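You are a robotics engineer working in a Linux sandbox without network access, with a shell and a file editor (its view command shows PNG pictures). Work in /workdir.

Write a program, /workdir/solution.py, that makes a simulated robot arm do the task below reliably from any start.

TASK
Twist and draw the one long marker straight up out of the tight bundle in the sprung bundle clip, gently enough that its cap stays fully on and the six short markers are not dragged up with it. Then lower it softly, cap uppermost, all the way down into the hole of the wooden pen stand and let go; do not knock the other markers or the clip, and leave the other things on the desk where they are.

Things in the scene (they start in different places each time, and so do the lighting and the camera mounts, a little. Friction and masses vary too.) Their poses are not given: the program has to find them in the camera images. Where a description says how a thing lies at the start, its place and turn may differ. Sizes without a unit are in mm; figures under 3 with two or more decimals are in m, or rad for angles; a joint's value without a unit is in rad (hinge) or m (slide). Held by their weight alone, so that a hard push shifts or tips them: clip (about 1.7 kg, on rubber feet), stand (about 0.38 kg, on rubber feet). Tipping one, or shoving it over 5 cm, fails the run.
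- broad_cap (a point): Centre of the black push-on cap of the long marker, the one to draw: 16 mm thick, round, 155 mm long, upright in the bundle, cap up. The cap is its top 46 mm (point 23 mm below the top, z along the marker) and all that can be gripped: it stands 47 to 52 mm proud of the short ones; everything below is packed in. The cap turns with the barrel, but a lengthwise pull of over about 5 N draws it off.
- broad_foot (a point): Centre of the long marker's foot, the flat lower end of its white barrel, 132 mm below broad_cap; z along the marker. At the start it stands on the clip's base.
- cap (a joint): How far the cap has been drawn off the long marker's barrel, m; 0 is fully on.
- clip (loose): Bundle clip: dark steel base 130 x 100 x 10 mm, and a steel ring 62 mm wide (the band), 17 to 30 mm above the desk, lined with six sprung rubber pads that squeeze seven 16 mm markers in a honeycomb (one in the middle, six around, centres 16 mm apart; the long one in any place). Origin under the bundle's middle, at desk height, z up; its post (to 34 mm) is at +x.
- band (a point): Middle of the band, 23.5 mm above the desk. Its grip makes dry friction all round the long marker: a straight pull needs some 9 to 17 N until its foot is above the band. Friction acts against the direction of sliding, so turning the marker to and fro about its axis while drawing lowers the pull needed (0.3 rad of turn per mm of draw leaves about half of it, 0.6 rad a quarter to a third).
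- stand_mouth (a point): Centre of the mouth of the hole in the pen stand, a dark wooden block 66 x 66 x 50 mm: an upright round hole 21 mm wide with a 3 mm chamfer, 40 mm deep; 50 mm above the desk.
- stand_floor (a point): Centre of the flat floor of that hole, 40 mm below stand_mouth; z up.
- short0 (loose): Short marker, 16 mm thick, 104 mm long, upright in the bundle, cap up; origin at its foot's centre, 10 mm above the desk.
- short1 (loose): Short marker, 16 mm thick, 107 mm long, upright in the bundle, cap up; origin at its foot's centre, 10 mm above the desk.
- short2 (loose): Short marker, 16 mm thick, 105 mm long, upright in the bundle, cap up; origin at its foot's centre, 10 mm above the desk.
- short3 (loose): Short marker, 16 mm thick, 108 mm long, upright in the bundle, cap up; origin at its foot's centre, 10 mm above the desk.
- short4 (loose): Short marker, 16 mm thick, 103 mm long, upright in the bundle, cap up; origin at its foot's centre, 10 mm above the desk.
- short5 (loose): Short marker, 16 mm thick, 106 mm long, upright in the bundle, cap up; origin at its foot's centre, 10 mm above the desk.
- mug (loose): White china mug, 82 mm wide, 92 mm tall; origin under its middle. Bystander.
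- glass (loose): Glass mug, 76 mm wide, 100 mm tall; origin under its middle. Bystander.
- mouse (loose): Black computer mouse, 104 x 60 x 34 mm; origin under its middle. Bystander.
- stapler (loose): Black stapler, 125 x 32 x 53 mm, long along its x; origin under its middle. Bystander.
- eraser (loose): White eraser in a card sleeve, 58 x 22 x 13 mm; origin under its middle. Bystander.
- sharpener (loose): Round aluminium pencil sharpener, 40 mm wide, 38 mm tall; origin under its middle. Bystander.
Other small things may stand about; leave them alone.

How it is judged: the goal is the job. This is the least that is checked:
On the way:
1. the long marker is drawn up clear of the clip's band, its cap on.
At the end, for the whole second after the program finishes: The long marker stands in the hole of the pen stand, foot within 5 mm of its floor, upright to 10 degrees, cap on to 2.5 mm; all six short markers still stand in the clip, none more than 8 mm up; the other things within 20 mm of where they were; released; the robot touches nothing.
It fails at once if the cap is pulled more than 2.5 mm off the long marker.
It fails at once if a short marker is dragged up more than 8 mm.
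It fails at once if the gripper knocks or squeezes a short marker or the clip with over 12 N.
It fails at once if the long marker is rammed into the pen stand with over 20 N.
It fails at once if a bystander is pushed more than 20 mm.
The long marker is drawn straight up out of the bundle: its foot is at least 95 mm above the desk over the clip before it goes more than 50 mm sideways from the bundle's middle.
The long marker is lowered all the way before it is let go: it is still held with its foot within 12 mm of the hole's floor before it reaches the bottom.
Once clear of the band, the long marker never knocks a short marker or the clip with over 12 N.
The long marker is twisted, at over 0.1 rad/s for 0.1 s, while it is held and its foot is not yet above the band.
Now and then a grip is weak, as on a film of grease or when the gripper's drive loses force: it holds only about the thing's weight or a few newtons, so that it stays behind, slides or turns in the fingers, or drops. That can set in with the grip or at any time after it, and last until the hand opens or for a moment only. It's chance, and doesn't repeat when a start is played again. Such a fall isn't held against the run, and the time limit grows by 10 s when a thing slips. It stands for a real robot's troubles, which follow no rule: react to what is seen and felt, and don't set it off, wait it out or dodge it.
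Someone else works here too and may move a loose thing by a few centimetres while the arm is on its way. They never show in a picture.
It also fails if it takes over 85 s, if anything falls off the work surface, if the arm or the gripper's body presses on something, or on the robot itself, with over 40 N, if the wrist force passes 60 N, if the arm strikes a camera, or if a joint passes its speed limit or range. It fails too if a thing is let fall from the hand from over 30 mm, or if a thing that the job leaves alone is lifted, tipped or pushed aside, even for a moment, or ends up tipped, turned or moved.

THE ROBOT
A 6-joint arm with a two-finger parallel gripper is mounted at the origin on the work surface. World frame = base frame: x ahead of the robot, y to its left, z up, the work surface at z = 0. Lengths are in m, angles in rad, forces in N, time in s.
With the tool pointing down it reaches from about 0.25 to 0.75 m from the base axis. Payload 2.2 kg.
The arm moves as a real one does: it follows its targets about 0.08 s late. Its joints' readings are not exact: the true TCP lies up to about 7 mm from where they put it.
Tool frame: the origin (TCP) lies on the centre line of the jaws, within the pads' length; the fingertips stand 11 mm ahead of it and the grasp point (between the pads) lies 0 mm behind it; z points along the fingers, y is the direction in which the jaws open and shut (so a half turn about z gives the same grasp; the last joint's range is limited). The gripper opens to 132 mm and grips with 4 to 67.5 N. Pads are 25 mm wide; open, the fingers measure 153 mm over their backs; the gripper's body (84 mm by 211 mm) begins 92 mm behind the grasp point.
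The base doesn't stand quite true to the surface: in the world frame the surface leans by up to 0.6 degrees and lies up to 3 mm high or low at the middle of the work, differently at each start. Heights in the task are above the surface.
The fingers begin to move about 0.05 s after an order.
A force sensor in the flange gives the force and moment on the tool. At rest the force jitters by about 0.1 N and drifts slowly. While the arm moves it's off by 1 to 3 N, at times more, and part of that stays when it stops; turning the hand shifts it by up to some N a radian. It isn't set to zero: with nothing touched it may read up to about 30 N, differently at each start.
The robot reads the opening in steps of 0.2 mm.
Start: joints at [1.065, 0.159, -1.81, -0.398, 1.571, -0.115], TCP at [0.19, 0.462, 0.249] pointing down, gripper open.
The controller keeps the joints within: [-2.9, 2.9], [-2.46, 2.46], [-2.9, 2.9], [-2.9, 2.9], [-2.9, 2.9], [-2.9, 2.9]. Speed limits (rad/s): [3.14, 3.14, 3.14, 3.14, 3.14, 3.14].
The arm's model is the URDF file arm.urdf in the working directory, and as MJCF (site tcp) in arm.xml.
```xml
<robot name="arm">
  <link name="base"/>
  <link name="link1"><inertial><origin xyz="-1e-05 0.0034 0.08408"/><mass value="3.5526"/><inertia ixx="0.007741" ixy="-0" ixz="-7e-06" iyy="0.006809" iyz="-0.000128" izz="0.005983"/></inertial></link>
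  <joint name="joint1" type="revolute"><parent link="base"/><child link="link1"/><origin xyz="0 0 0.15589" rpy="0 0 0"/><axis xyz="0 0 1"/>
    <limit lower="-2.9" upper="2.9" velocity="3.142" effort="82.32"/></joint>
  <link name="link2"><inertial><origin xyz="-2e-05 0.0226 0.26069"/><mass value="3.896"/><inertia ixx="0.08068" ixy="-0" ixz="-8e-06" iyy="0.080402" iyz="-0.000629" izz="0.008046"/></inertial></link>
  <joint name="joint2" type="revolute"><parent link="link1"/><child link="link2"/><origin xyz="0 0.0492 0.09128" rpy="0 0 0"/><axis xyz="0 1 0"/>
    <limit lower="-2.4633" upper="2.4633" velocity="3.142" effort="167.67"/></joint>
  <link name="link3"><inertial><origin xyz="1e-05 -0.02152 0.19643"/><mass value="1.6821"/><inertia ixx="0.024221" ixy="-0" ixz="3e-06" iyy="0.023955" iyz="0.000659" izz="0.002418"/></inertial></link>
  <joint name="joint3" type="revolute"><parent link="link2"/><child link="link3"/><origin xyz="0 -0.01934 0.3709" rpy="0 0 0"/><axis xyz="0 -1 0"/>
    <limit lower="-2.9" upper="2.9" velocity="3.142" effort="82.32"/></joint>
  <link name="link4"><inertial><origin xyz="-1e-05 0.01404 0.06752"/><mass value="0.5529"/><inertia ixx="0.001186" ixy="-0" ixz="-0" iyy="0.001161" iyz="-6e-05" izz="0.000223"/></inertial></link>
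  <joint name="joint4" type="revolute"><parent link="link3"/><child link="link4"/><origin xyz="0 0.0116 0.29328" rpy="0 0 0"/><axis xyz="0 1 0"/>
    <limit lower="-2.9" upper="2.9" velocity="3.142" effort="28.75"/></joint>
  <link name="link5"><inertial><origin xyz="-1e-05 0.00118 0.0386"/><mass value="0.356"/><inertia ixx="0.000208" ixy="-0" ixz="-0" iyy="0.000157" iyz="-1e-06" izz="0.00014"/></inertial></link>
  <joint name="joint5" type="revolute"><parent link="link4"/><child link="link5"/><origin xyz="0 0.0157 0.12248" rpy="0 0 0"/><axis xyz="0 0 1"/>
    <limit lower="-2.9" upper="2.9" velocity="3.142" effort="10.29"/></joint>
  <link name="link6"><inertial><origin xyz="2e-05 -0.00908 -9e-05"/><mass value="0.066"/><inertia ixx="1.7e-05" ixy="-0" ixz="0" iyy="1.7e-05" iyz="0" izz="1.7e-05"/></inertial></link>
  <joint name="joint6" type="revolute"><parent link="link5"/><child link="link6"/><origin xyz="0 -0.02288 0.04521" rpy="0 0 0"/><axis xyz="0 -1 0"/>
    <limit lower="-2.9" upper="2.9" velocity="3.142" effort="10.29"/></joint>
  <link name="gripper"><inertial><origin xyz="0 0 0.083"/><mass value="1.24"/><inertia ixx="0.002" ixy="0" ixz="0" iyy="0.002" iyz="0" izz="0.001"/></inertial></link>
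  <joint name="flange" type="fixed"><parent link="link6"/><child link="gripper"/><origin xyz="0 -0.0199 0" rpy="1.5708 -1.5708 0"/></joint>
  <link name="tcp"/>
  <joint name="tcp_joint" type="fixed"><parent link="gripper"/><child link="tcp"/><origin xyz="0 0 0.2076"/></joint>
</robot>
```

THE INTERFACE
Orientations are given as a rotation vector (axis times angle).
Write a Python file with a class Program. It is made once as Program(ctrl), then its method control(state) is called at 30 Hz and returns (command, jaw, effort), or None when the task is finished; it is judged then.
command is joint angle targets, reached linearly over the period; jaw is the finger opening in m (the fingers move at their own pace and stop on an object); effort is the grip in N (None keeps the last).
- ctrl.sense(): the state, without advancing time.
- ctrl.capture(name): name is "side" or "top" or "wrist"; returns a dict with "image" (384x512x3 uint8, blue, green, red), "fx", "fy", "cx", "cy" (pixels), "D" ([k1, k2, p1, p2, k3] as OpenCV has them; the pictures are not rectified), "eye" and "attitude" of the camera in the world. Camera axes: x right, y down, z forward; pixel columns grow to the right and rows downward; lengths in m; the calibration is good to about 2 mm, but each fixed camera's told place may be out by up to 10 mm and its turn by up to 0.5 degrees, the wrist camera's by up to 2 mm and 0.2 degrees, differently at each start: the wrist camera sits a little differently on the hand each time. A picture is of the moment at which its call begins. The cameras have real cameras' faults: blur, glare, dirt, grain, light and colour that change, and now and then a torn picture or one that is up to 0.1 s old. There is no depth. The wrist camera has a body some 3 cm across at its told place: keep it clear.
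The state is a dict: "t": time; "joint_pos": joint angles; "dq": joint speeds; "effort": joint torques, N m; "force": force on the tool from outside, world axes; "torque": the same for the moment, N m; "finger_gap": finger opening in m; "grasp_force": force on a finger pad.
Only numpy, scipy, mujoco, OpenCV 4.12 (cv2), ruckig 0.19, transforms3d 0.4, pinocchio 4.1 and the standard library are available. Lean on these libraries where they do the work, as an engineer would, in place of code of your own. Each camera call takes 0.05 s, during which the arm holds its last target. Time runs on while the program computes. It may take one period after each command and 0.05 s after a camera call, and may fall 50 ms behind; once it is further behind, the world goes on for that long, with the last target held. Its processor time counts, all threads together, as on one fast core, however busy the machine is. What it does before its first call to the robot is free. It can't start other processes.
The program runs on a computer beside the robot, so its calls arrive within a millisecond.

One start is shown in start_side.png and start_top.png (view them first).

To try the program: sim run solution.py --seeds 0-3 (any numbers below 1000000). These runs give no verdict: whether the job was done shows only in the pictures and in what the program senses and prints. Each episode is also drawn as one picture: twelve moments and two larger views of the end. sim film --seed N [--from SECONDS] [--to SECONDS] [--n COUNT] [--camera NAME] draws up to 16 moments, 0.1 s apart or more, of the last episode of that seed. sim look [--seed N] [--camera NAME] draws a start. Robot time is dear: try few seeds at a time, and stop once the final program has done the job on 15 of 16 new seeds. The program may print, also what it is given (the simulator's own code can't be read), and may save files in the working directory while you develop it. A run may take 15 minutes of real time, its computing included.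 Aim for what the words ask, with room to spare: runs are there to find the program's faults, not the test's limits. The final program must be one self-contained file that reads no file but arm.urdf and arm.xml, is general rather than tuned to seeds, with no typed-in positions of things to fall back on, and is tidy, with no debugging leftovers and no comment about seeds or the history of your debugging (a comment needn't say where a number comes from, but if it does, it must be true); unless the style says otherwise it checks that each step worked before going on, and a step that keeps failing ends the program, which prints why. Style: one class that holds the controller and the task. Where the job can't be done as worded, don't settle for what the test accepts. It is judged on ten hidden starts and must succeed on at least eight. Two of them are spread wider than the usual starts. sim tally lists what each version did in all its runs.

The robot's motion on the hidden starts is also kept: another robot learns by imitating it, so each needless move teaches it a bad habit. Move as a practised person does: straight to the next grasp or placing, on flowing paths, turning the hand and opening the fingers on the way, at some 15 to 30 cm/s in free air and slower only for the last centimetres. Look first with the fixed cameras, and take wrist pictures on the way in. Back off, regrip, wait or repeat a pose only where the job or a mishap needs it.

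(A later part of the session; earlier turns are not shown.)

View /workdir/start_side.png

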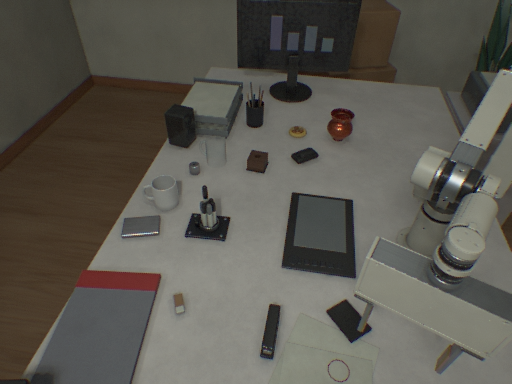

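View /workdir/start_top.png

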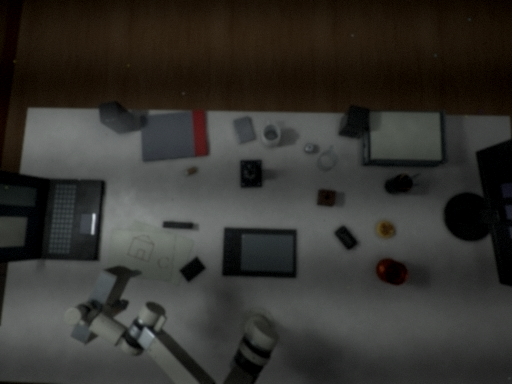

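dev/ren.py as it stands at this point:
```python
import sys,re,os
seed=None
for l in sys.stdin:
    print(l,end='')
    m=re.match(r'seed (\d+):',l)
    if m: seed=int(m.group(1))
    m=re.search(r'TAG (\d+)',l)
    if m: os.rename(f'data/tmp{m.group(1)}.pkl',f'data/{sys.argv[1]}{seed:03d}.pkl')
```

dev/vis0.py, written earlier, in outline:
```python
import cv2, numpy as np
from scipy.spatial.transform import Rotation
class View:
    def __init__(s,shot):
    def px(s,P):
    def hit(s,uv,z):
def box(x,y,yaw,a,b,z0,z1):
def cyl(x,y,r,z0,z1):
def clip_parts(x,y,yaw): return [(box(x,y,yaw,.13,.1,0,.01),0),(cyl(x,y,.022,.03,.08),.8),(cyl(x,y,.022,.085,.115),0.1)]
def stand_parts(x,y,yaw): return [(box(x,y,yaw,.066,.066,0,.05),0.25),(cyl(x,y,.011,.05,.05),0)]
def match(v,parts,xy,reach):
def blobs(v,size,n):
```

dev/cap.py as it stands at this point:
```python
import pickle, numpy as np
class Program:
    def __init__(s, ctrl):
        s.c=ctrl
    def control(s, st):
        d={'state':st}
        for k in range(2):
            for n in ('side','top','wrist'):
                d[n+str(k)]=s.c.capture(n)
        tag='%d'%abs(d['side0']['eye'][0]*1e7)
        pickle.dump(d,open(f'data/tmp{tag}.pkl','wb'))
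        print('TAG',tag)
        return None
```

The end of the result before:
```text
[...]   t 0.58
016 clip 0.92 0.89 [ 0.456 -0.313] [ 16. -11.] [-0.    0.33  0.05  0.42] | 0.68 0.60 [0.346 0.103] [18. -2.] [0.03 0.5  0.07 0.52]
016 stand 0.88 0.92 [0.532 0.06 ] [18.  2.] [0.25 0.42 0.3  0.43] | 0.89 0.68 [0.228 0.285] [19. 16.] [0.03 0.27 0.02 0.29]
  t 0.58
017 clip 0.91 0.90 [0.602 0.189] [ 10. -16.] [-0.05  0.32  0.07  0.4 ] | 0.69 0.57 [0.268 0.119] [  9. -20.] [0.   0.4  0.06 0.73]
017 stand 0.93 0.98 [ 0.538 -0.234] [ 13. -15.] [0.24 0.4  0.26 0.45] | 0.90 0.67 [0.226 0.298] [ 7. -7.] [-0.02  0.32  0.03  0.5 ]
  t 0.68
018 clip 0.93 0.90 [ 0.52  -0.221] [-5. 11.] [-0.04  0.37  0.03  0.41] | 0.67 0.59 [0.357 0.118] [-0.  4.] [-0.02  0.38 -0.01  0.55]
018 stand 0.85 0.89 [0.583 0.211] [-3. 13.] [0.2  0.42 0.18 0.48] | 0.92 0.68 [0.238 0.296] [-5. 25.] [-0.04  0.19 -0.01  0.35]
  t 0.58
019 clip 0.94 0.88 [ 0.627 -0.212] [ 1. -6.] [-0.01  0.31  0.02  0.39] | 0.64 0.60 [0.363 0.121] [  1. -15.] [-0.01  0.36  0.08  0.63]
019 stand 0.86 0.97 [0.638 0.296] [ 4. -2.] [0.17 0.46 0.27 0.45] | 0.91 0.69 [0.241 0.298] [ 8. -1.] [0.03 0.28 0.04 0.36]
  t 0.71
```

```bash
cd /workdir; cat > dev/explore_tail.py <<'E'
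import mujoco,pickle
class Program:
    def __init__(s,ctrl):
        s.c=ctrl; s.m=mujoco.MjModel.from_xml_path('arm.xml'); s.d=mujoco.MjData(s.m); s.g=s.run(); s.jaw=.132; s.log=[]
    def fk(s,q):
        s.d.qpos[:]=q; mujoco.mj_kinematics(s.m,s.d); mujoco.mj_comPos(s.m,s.d)
        return s.d.site_xpos[0].copy(),s.d.site_xmat[0].reshape(3,3).copy()
    def ik(s,p,yaw,q):
        R=np.array([[np.cos(yaw),np.sin(yaw),0],[np.sin(yaw),-np.cos(yaw),0],[0,0,-1]]); q=q.copy(); J=np.zeros((6,6))
        for _ in range(20):
            p0,R0=s.fk(q); e=np.r_[p-p0,Rotation.from_matrix(R@R0.T).as_rotvec()]
            if np.abs(e).max()<1e-6: break
            mujoco.mj_jacSite(s.m,s.d,J[:3],J[3:],0); q+=np.linalg.solve(J,e)
        return q
    def control(s,st):
        s.st=st
        return next(s.g,None)
    def go(s,p,yaw,T):
        p0,y0=s.p,s.yaw;n=int(T*30)
        for i in range(1,n+1):
            u=i/n;u=u*u*(3-2*u)
            s.p=p0+(p-p0)*u;s.yaw=y0+(yaw-y0)*u;s.q=s.ik(s.p,s.yaw,s.q)
            yield s.q,s.jaw,None
        for i in range(7): yield s.q,s.jaw,None
    def shot(s,n): s.log.append((n,s.c.sense(),s.c.capture('wrist')))
    def run(s):
        s.q=s.st['joint_pos'].copy(); s.p,R=s.fk(s.q); s.yaw=np.arctan2(R[1,0],R[0,0])
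        sd=s.c.capture('side');top,side=View(s.c.capture('top')),View(sd)
        c=find(top,side,clip_parts,.115,np.pi)[0]; b=find(top,side,stand_parts,.07,np.pi/2)[0]
        cp=(c[2]+c[3])/2; sp=(b[2]+b[3])/2
        s.shot('start')
        u=(s.p[:2]-cp);u/=np.linalg.norm(u); yaw=np.arctan2(cp[1],cp[0])
        s.jaw=.06
        for d,z in((.14,.27),(.07,.26),(0,.24),(0,.2)):
            yield from s.go(np.r_[cp+u*d,z],yaw,2 if d>.1 else .5); s.shot('clip')
        s.jaw=.016
        yield from s.go(np.r_[cp,.28],yaw,.6)
        yaw=np.arctan2(sp[1],sp[0]);u=cp-sp;u/=np.linalg.norm(u)
        for d,z in((.08,.28),(0,.24),(0,.2)):
            yield from s.go(np.r_[sp+u*d,z],yaw,1.5 if d>.05 else .5); s.shot('stand')
        tag='%d'%abs(sd['eye'][0]*1e7)
        pickle.dump(dict(log=s.log,clip=np.r_[cp,c[4]],stand=np.r_[sp,b[4]],side=sd),open(f'data/tmp{tag}.pkl','wb')); print('TAG',tag)
E
(sed '/^if __name__/,$d' dev/vis0.py; cat dev/explore_tail.py) > dev/explore.py
sim run dev/explore.py --seeds 0-5 | python dev/ren.py ex
python - <<'E'
import pickle,cv2,numpy as np
for i in range(6):
    L=pickle.load(open(f'data/ex{i:03d}.pkl','rb'))['log']
    ims=[l[2]['image'] for l in L]
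    cv2.imwrite(f'pics/ex{i}.png',np.vstack([np.hstack(ims[:4]),np.hstack(ims[4:])]))
E
```

View /workdir/pics/ex0.png

View /workdir/pics/ex4.png

```text
seed 0: ran (11.01 s, 0.74 s of it while the program computed)
  peaks (forces smoothed over 0.04 s; joint_speed as a share of its limit): {'wrist_N': 2.18, 'joint_speed': 0.19}
  printed:
    TAG 4079051
seed 1: ran (10.79 s, 0.53 s of it while the program computed)
  peaks (forces smoothed over 0.04 s; joint_speed as a share of its limit): {'wrist_N': 2.14, 'joint_speed': 0.44}
  printed:
    TAG 4148483
seed 2: ran (10.81 s, 0.54 s of it while the program computed)
  peaks (forces smoothed over 0.04 s; joint_speed as a share of its limit): {'wrist_N': 2.18, 'joint_speed': 0.19}; upsets: ['stand was moved 19 mm at 9.2 s']
  printed:
    TAG 4031956
seed 3: ran (10.85 s, 0.58 s of it while the program computed)
  peaks (forces smoothed over 0.04 s; joint_speed as a share of its limit): {'wrist_N': 2.11, 'joint_speed': 0.32}; upsets: ['stand was moved 25 mm at 7.4 s']
  printed:
    TAG 3784529
seed 4: ran (10.69 s, 0.42 s of it while the program computed)
  peaks (forces smoothed over 0.04 s; joint_speed as a share of its limit): {'wrist_N': 2.21, 'joint_speed': 0.22}
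  printed:
    TAG 4282386
seed 5: ran (10.82 s, 0.56 s of it while the program computed)
  peaks (forces smoothed over 0.04 s; joint_speed as a share of its limit): {'wrist_N': 2.13, 'joint_speed': 0.29}
  printed:
    TAG 3884254
seed 0 drawn, picture: /workdir/pics/film_30_0.png
seed 1 drawn, picture: /workdir/pics/film_30_1.png
seed 2 drawn, picture: /workdir/pics/film_30_2.png
seed 3 drawn, picture: /workdir/pics/film_30_3.png
seed 4 drawn, picture: /workdir/pics/film_30_4.png
seed 5 drawn, picture: /workdir/pics/film_30_5.png
6 run
```

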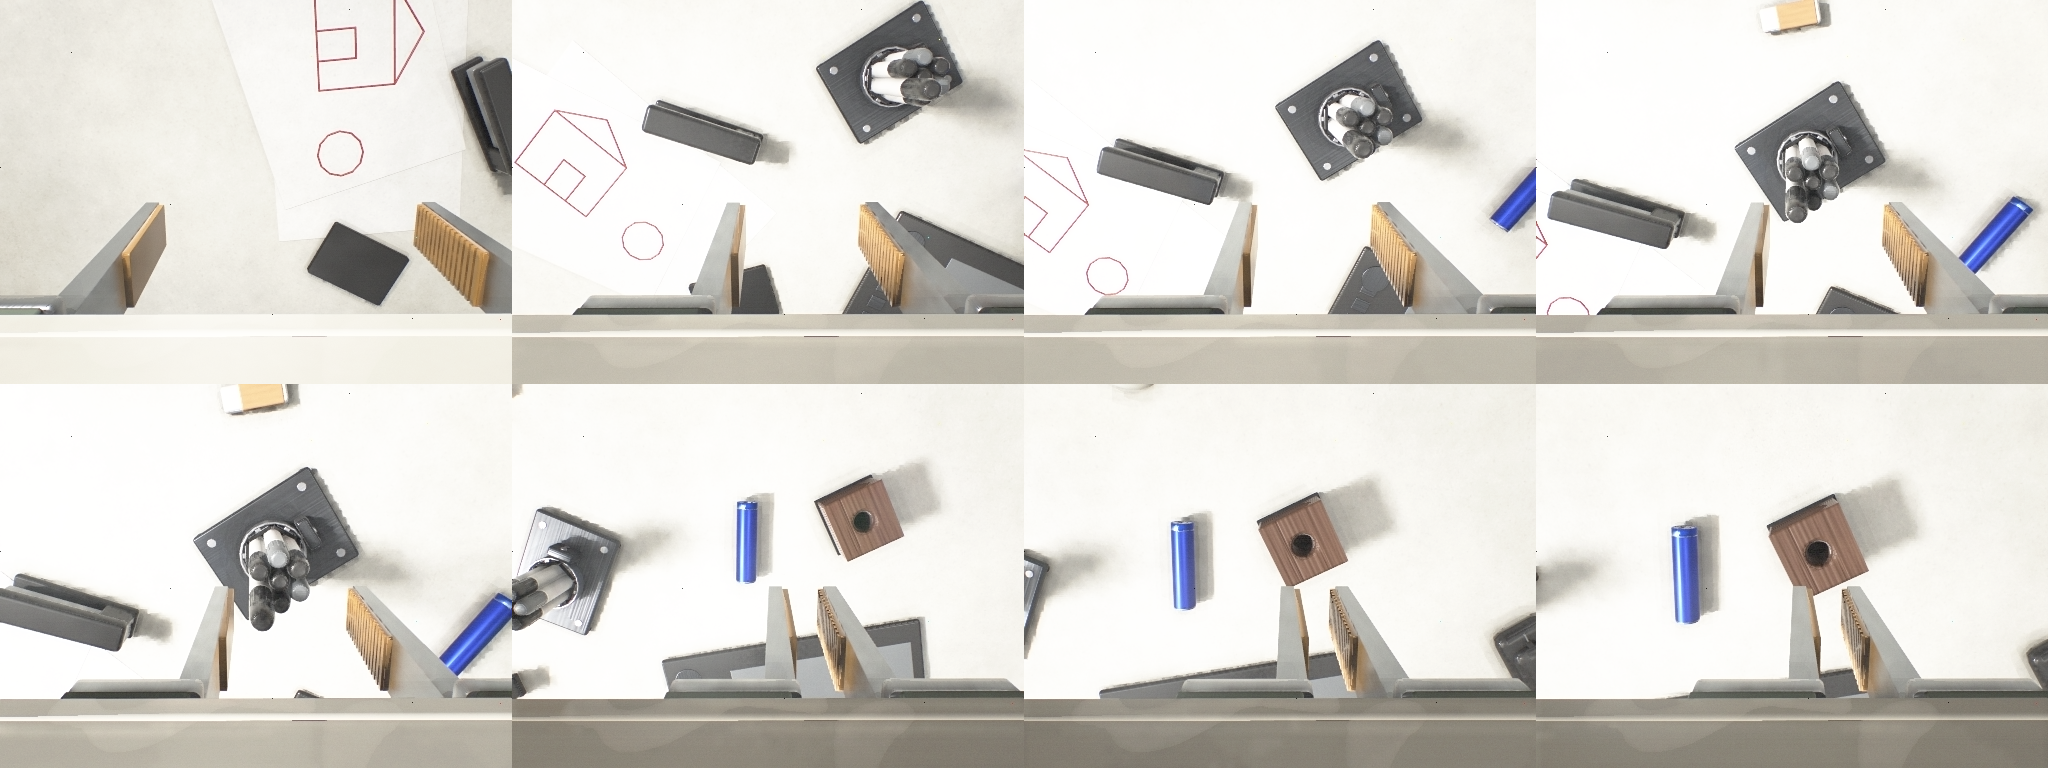

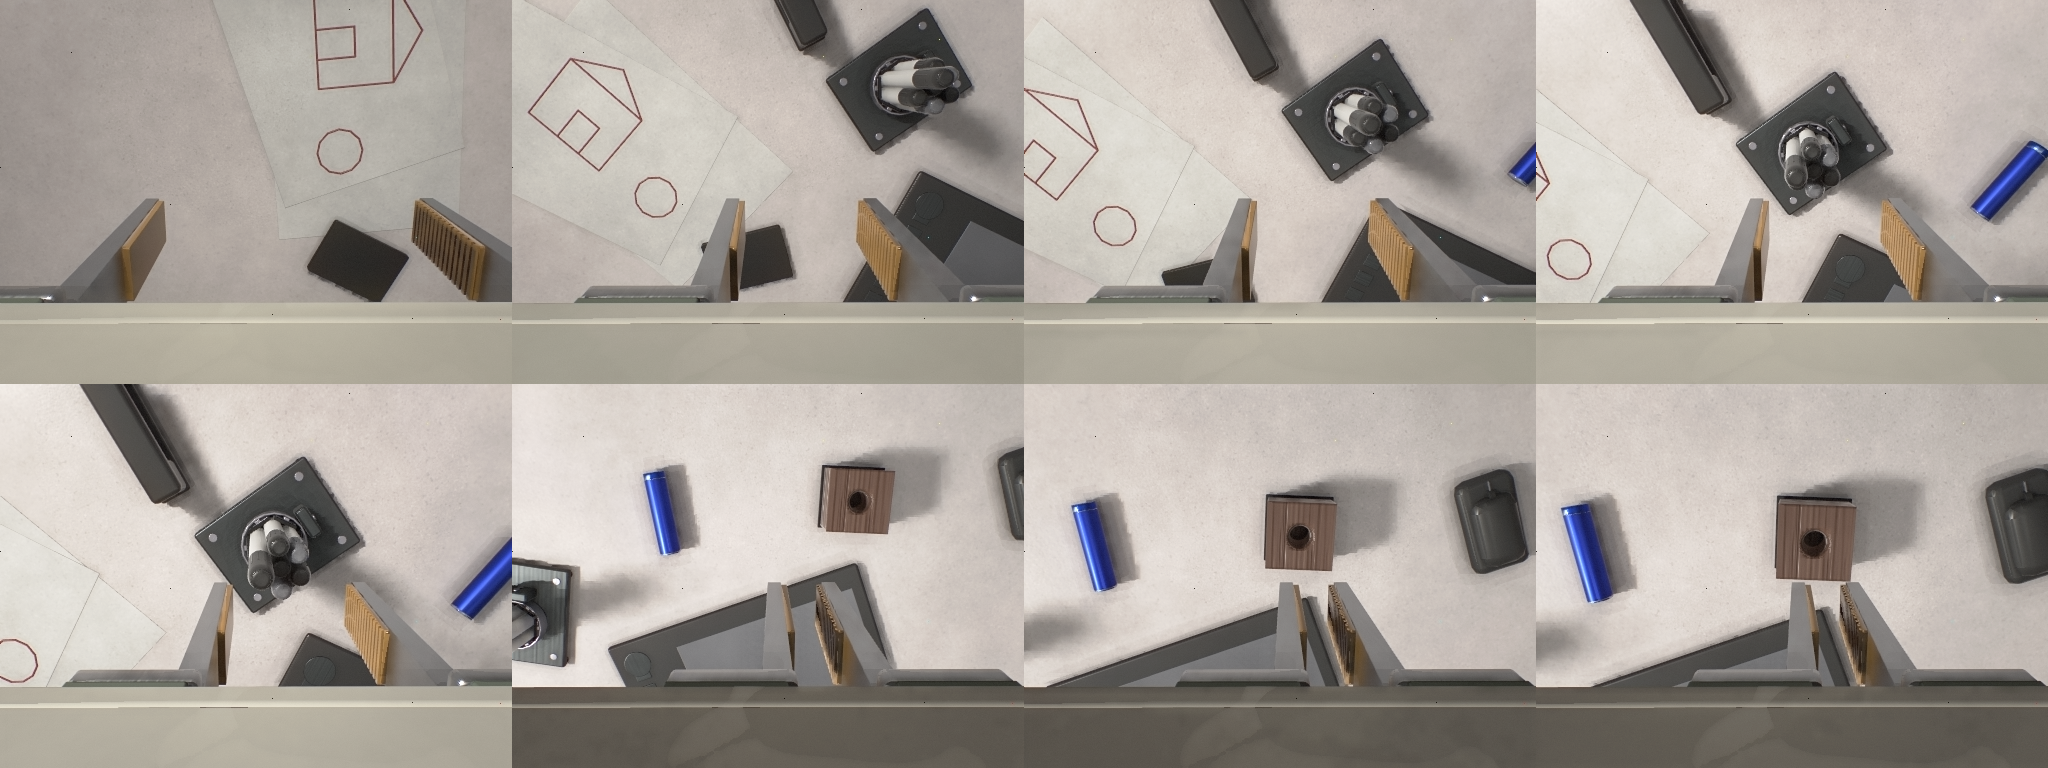

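```bash
cd /workdir; python - <<'E'
import pickle,cv2,numpy as np,sys
sys.path.insert(0,'dev');from vis0 import *
for nm,idx,r,key,z in (('a',(2,4),100,'clip',.06),('b',(7,),66,'stand',.05)):
  rows=[]
  for k in idx:
    ims=[]
    for i in range(6):
        D=pickle.load(open(f'data/ex{i:03d}.pkl','rb'));v=View(D['log'][k][2]);c=v.px(np.r_[D[key][:2],z])
        ims.append(cv2.resize(cv2.getRectSubPix(v.img,(2*r,2*r),tuple(c)),(600,600),interpolation=cv2.INTER_CUBIC))
    cv2.imwrite(f'pics/z{k}.png',np.vstack([np.hstack(ims[:3]),np.hstack(ims[3:])]))
E
```

View /workdir/pics/z4.png

View /workdir/pics/z2.png

View /workdir/pics/z7.png

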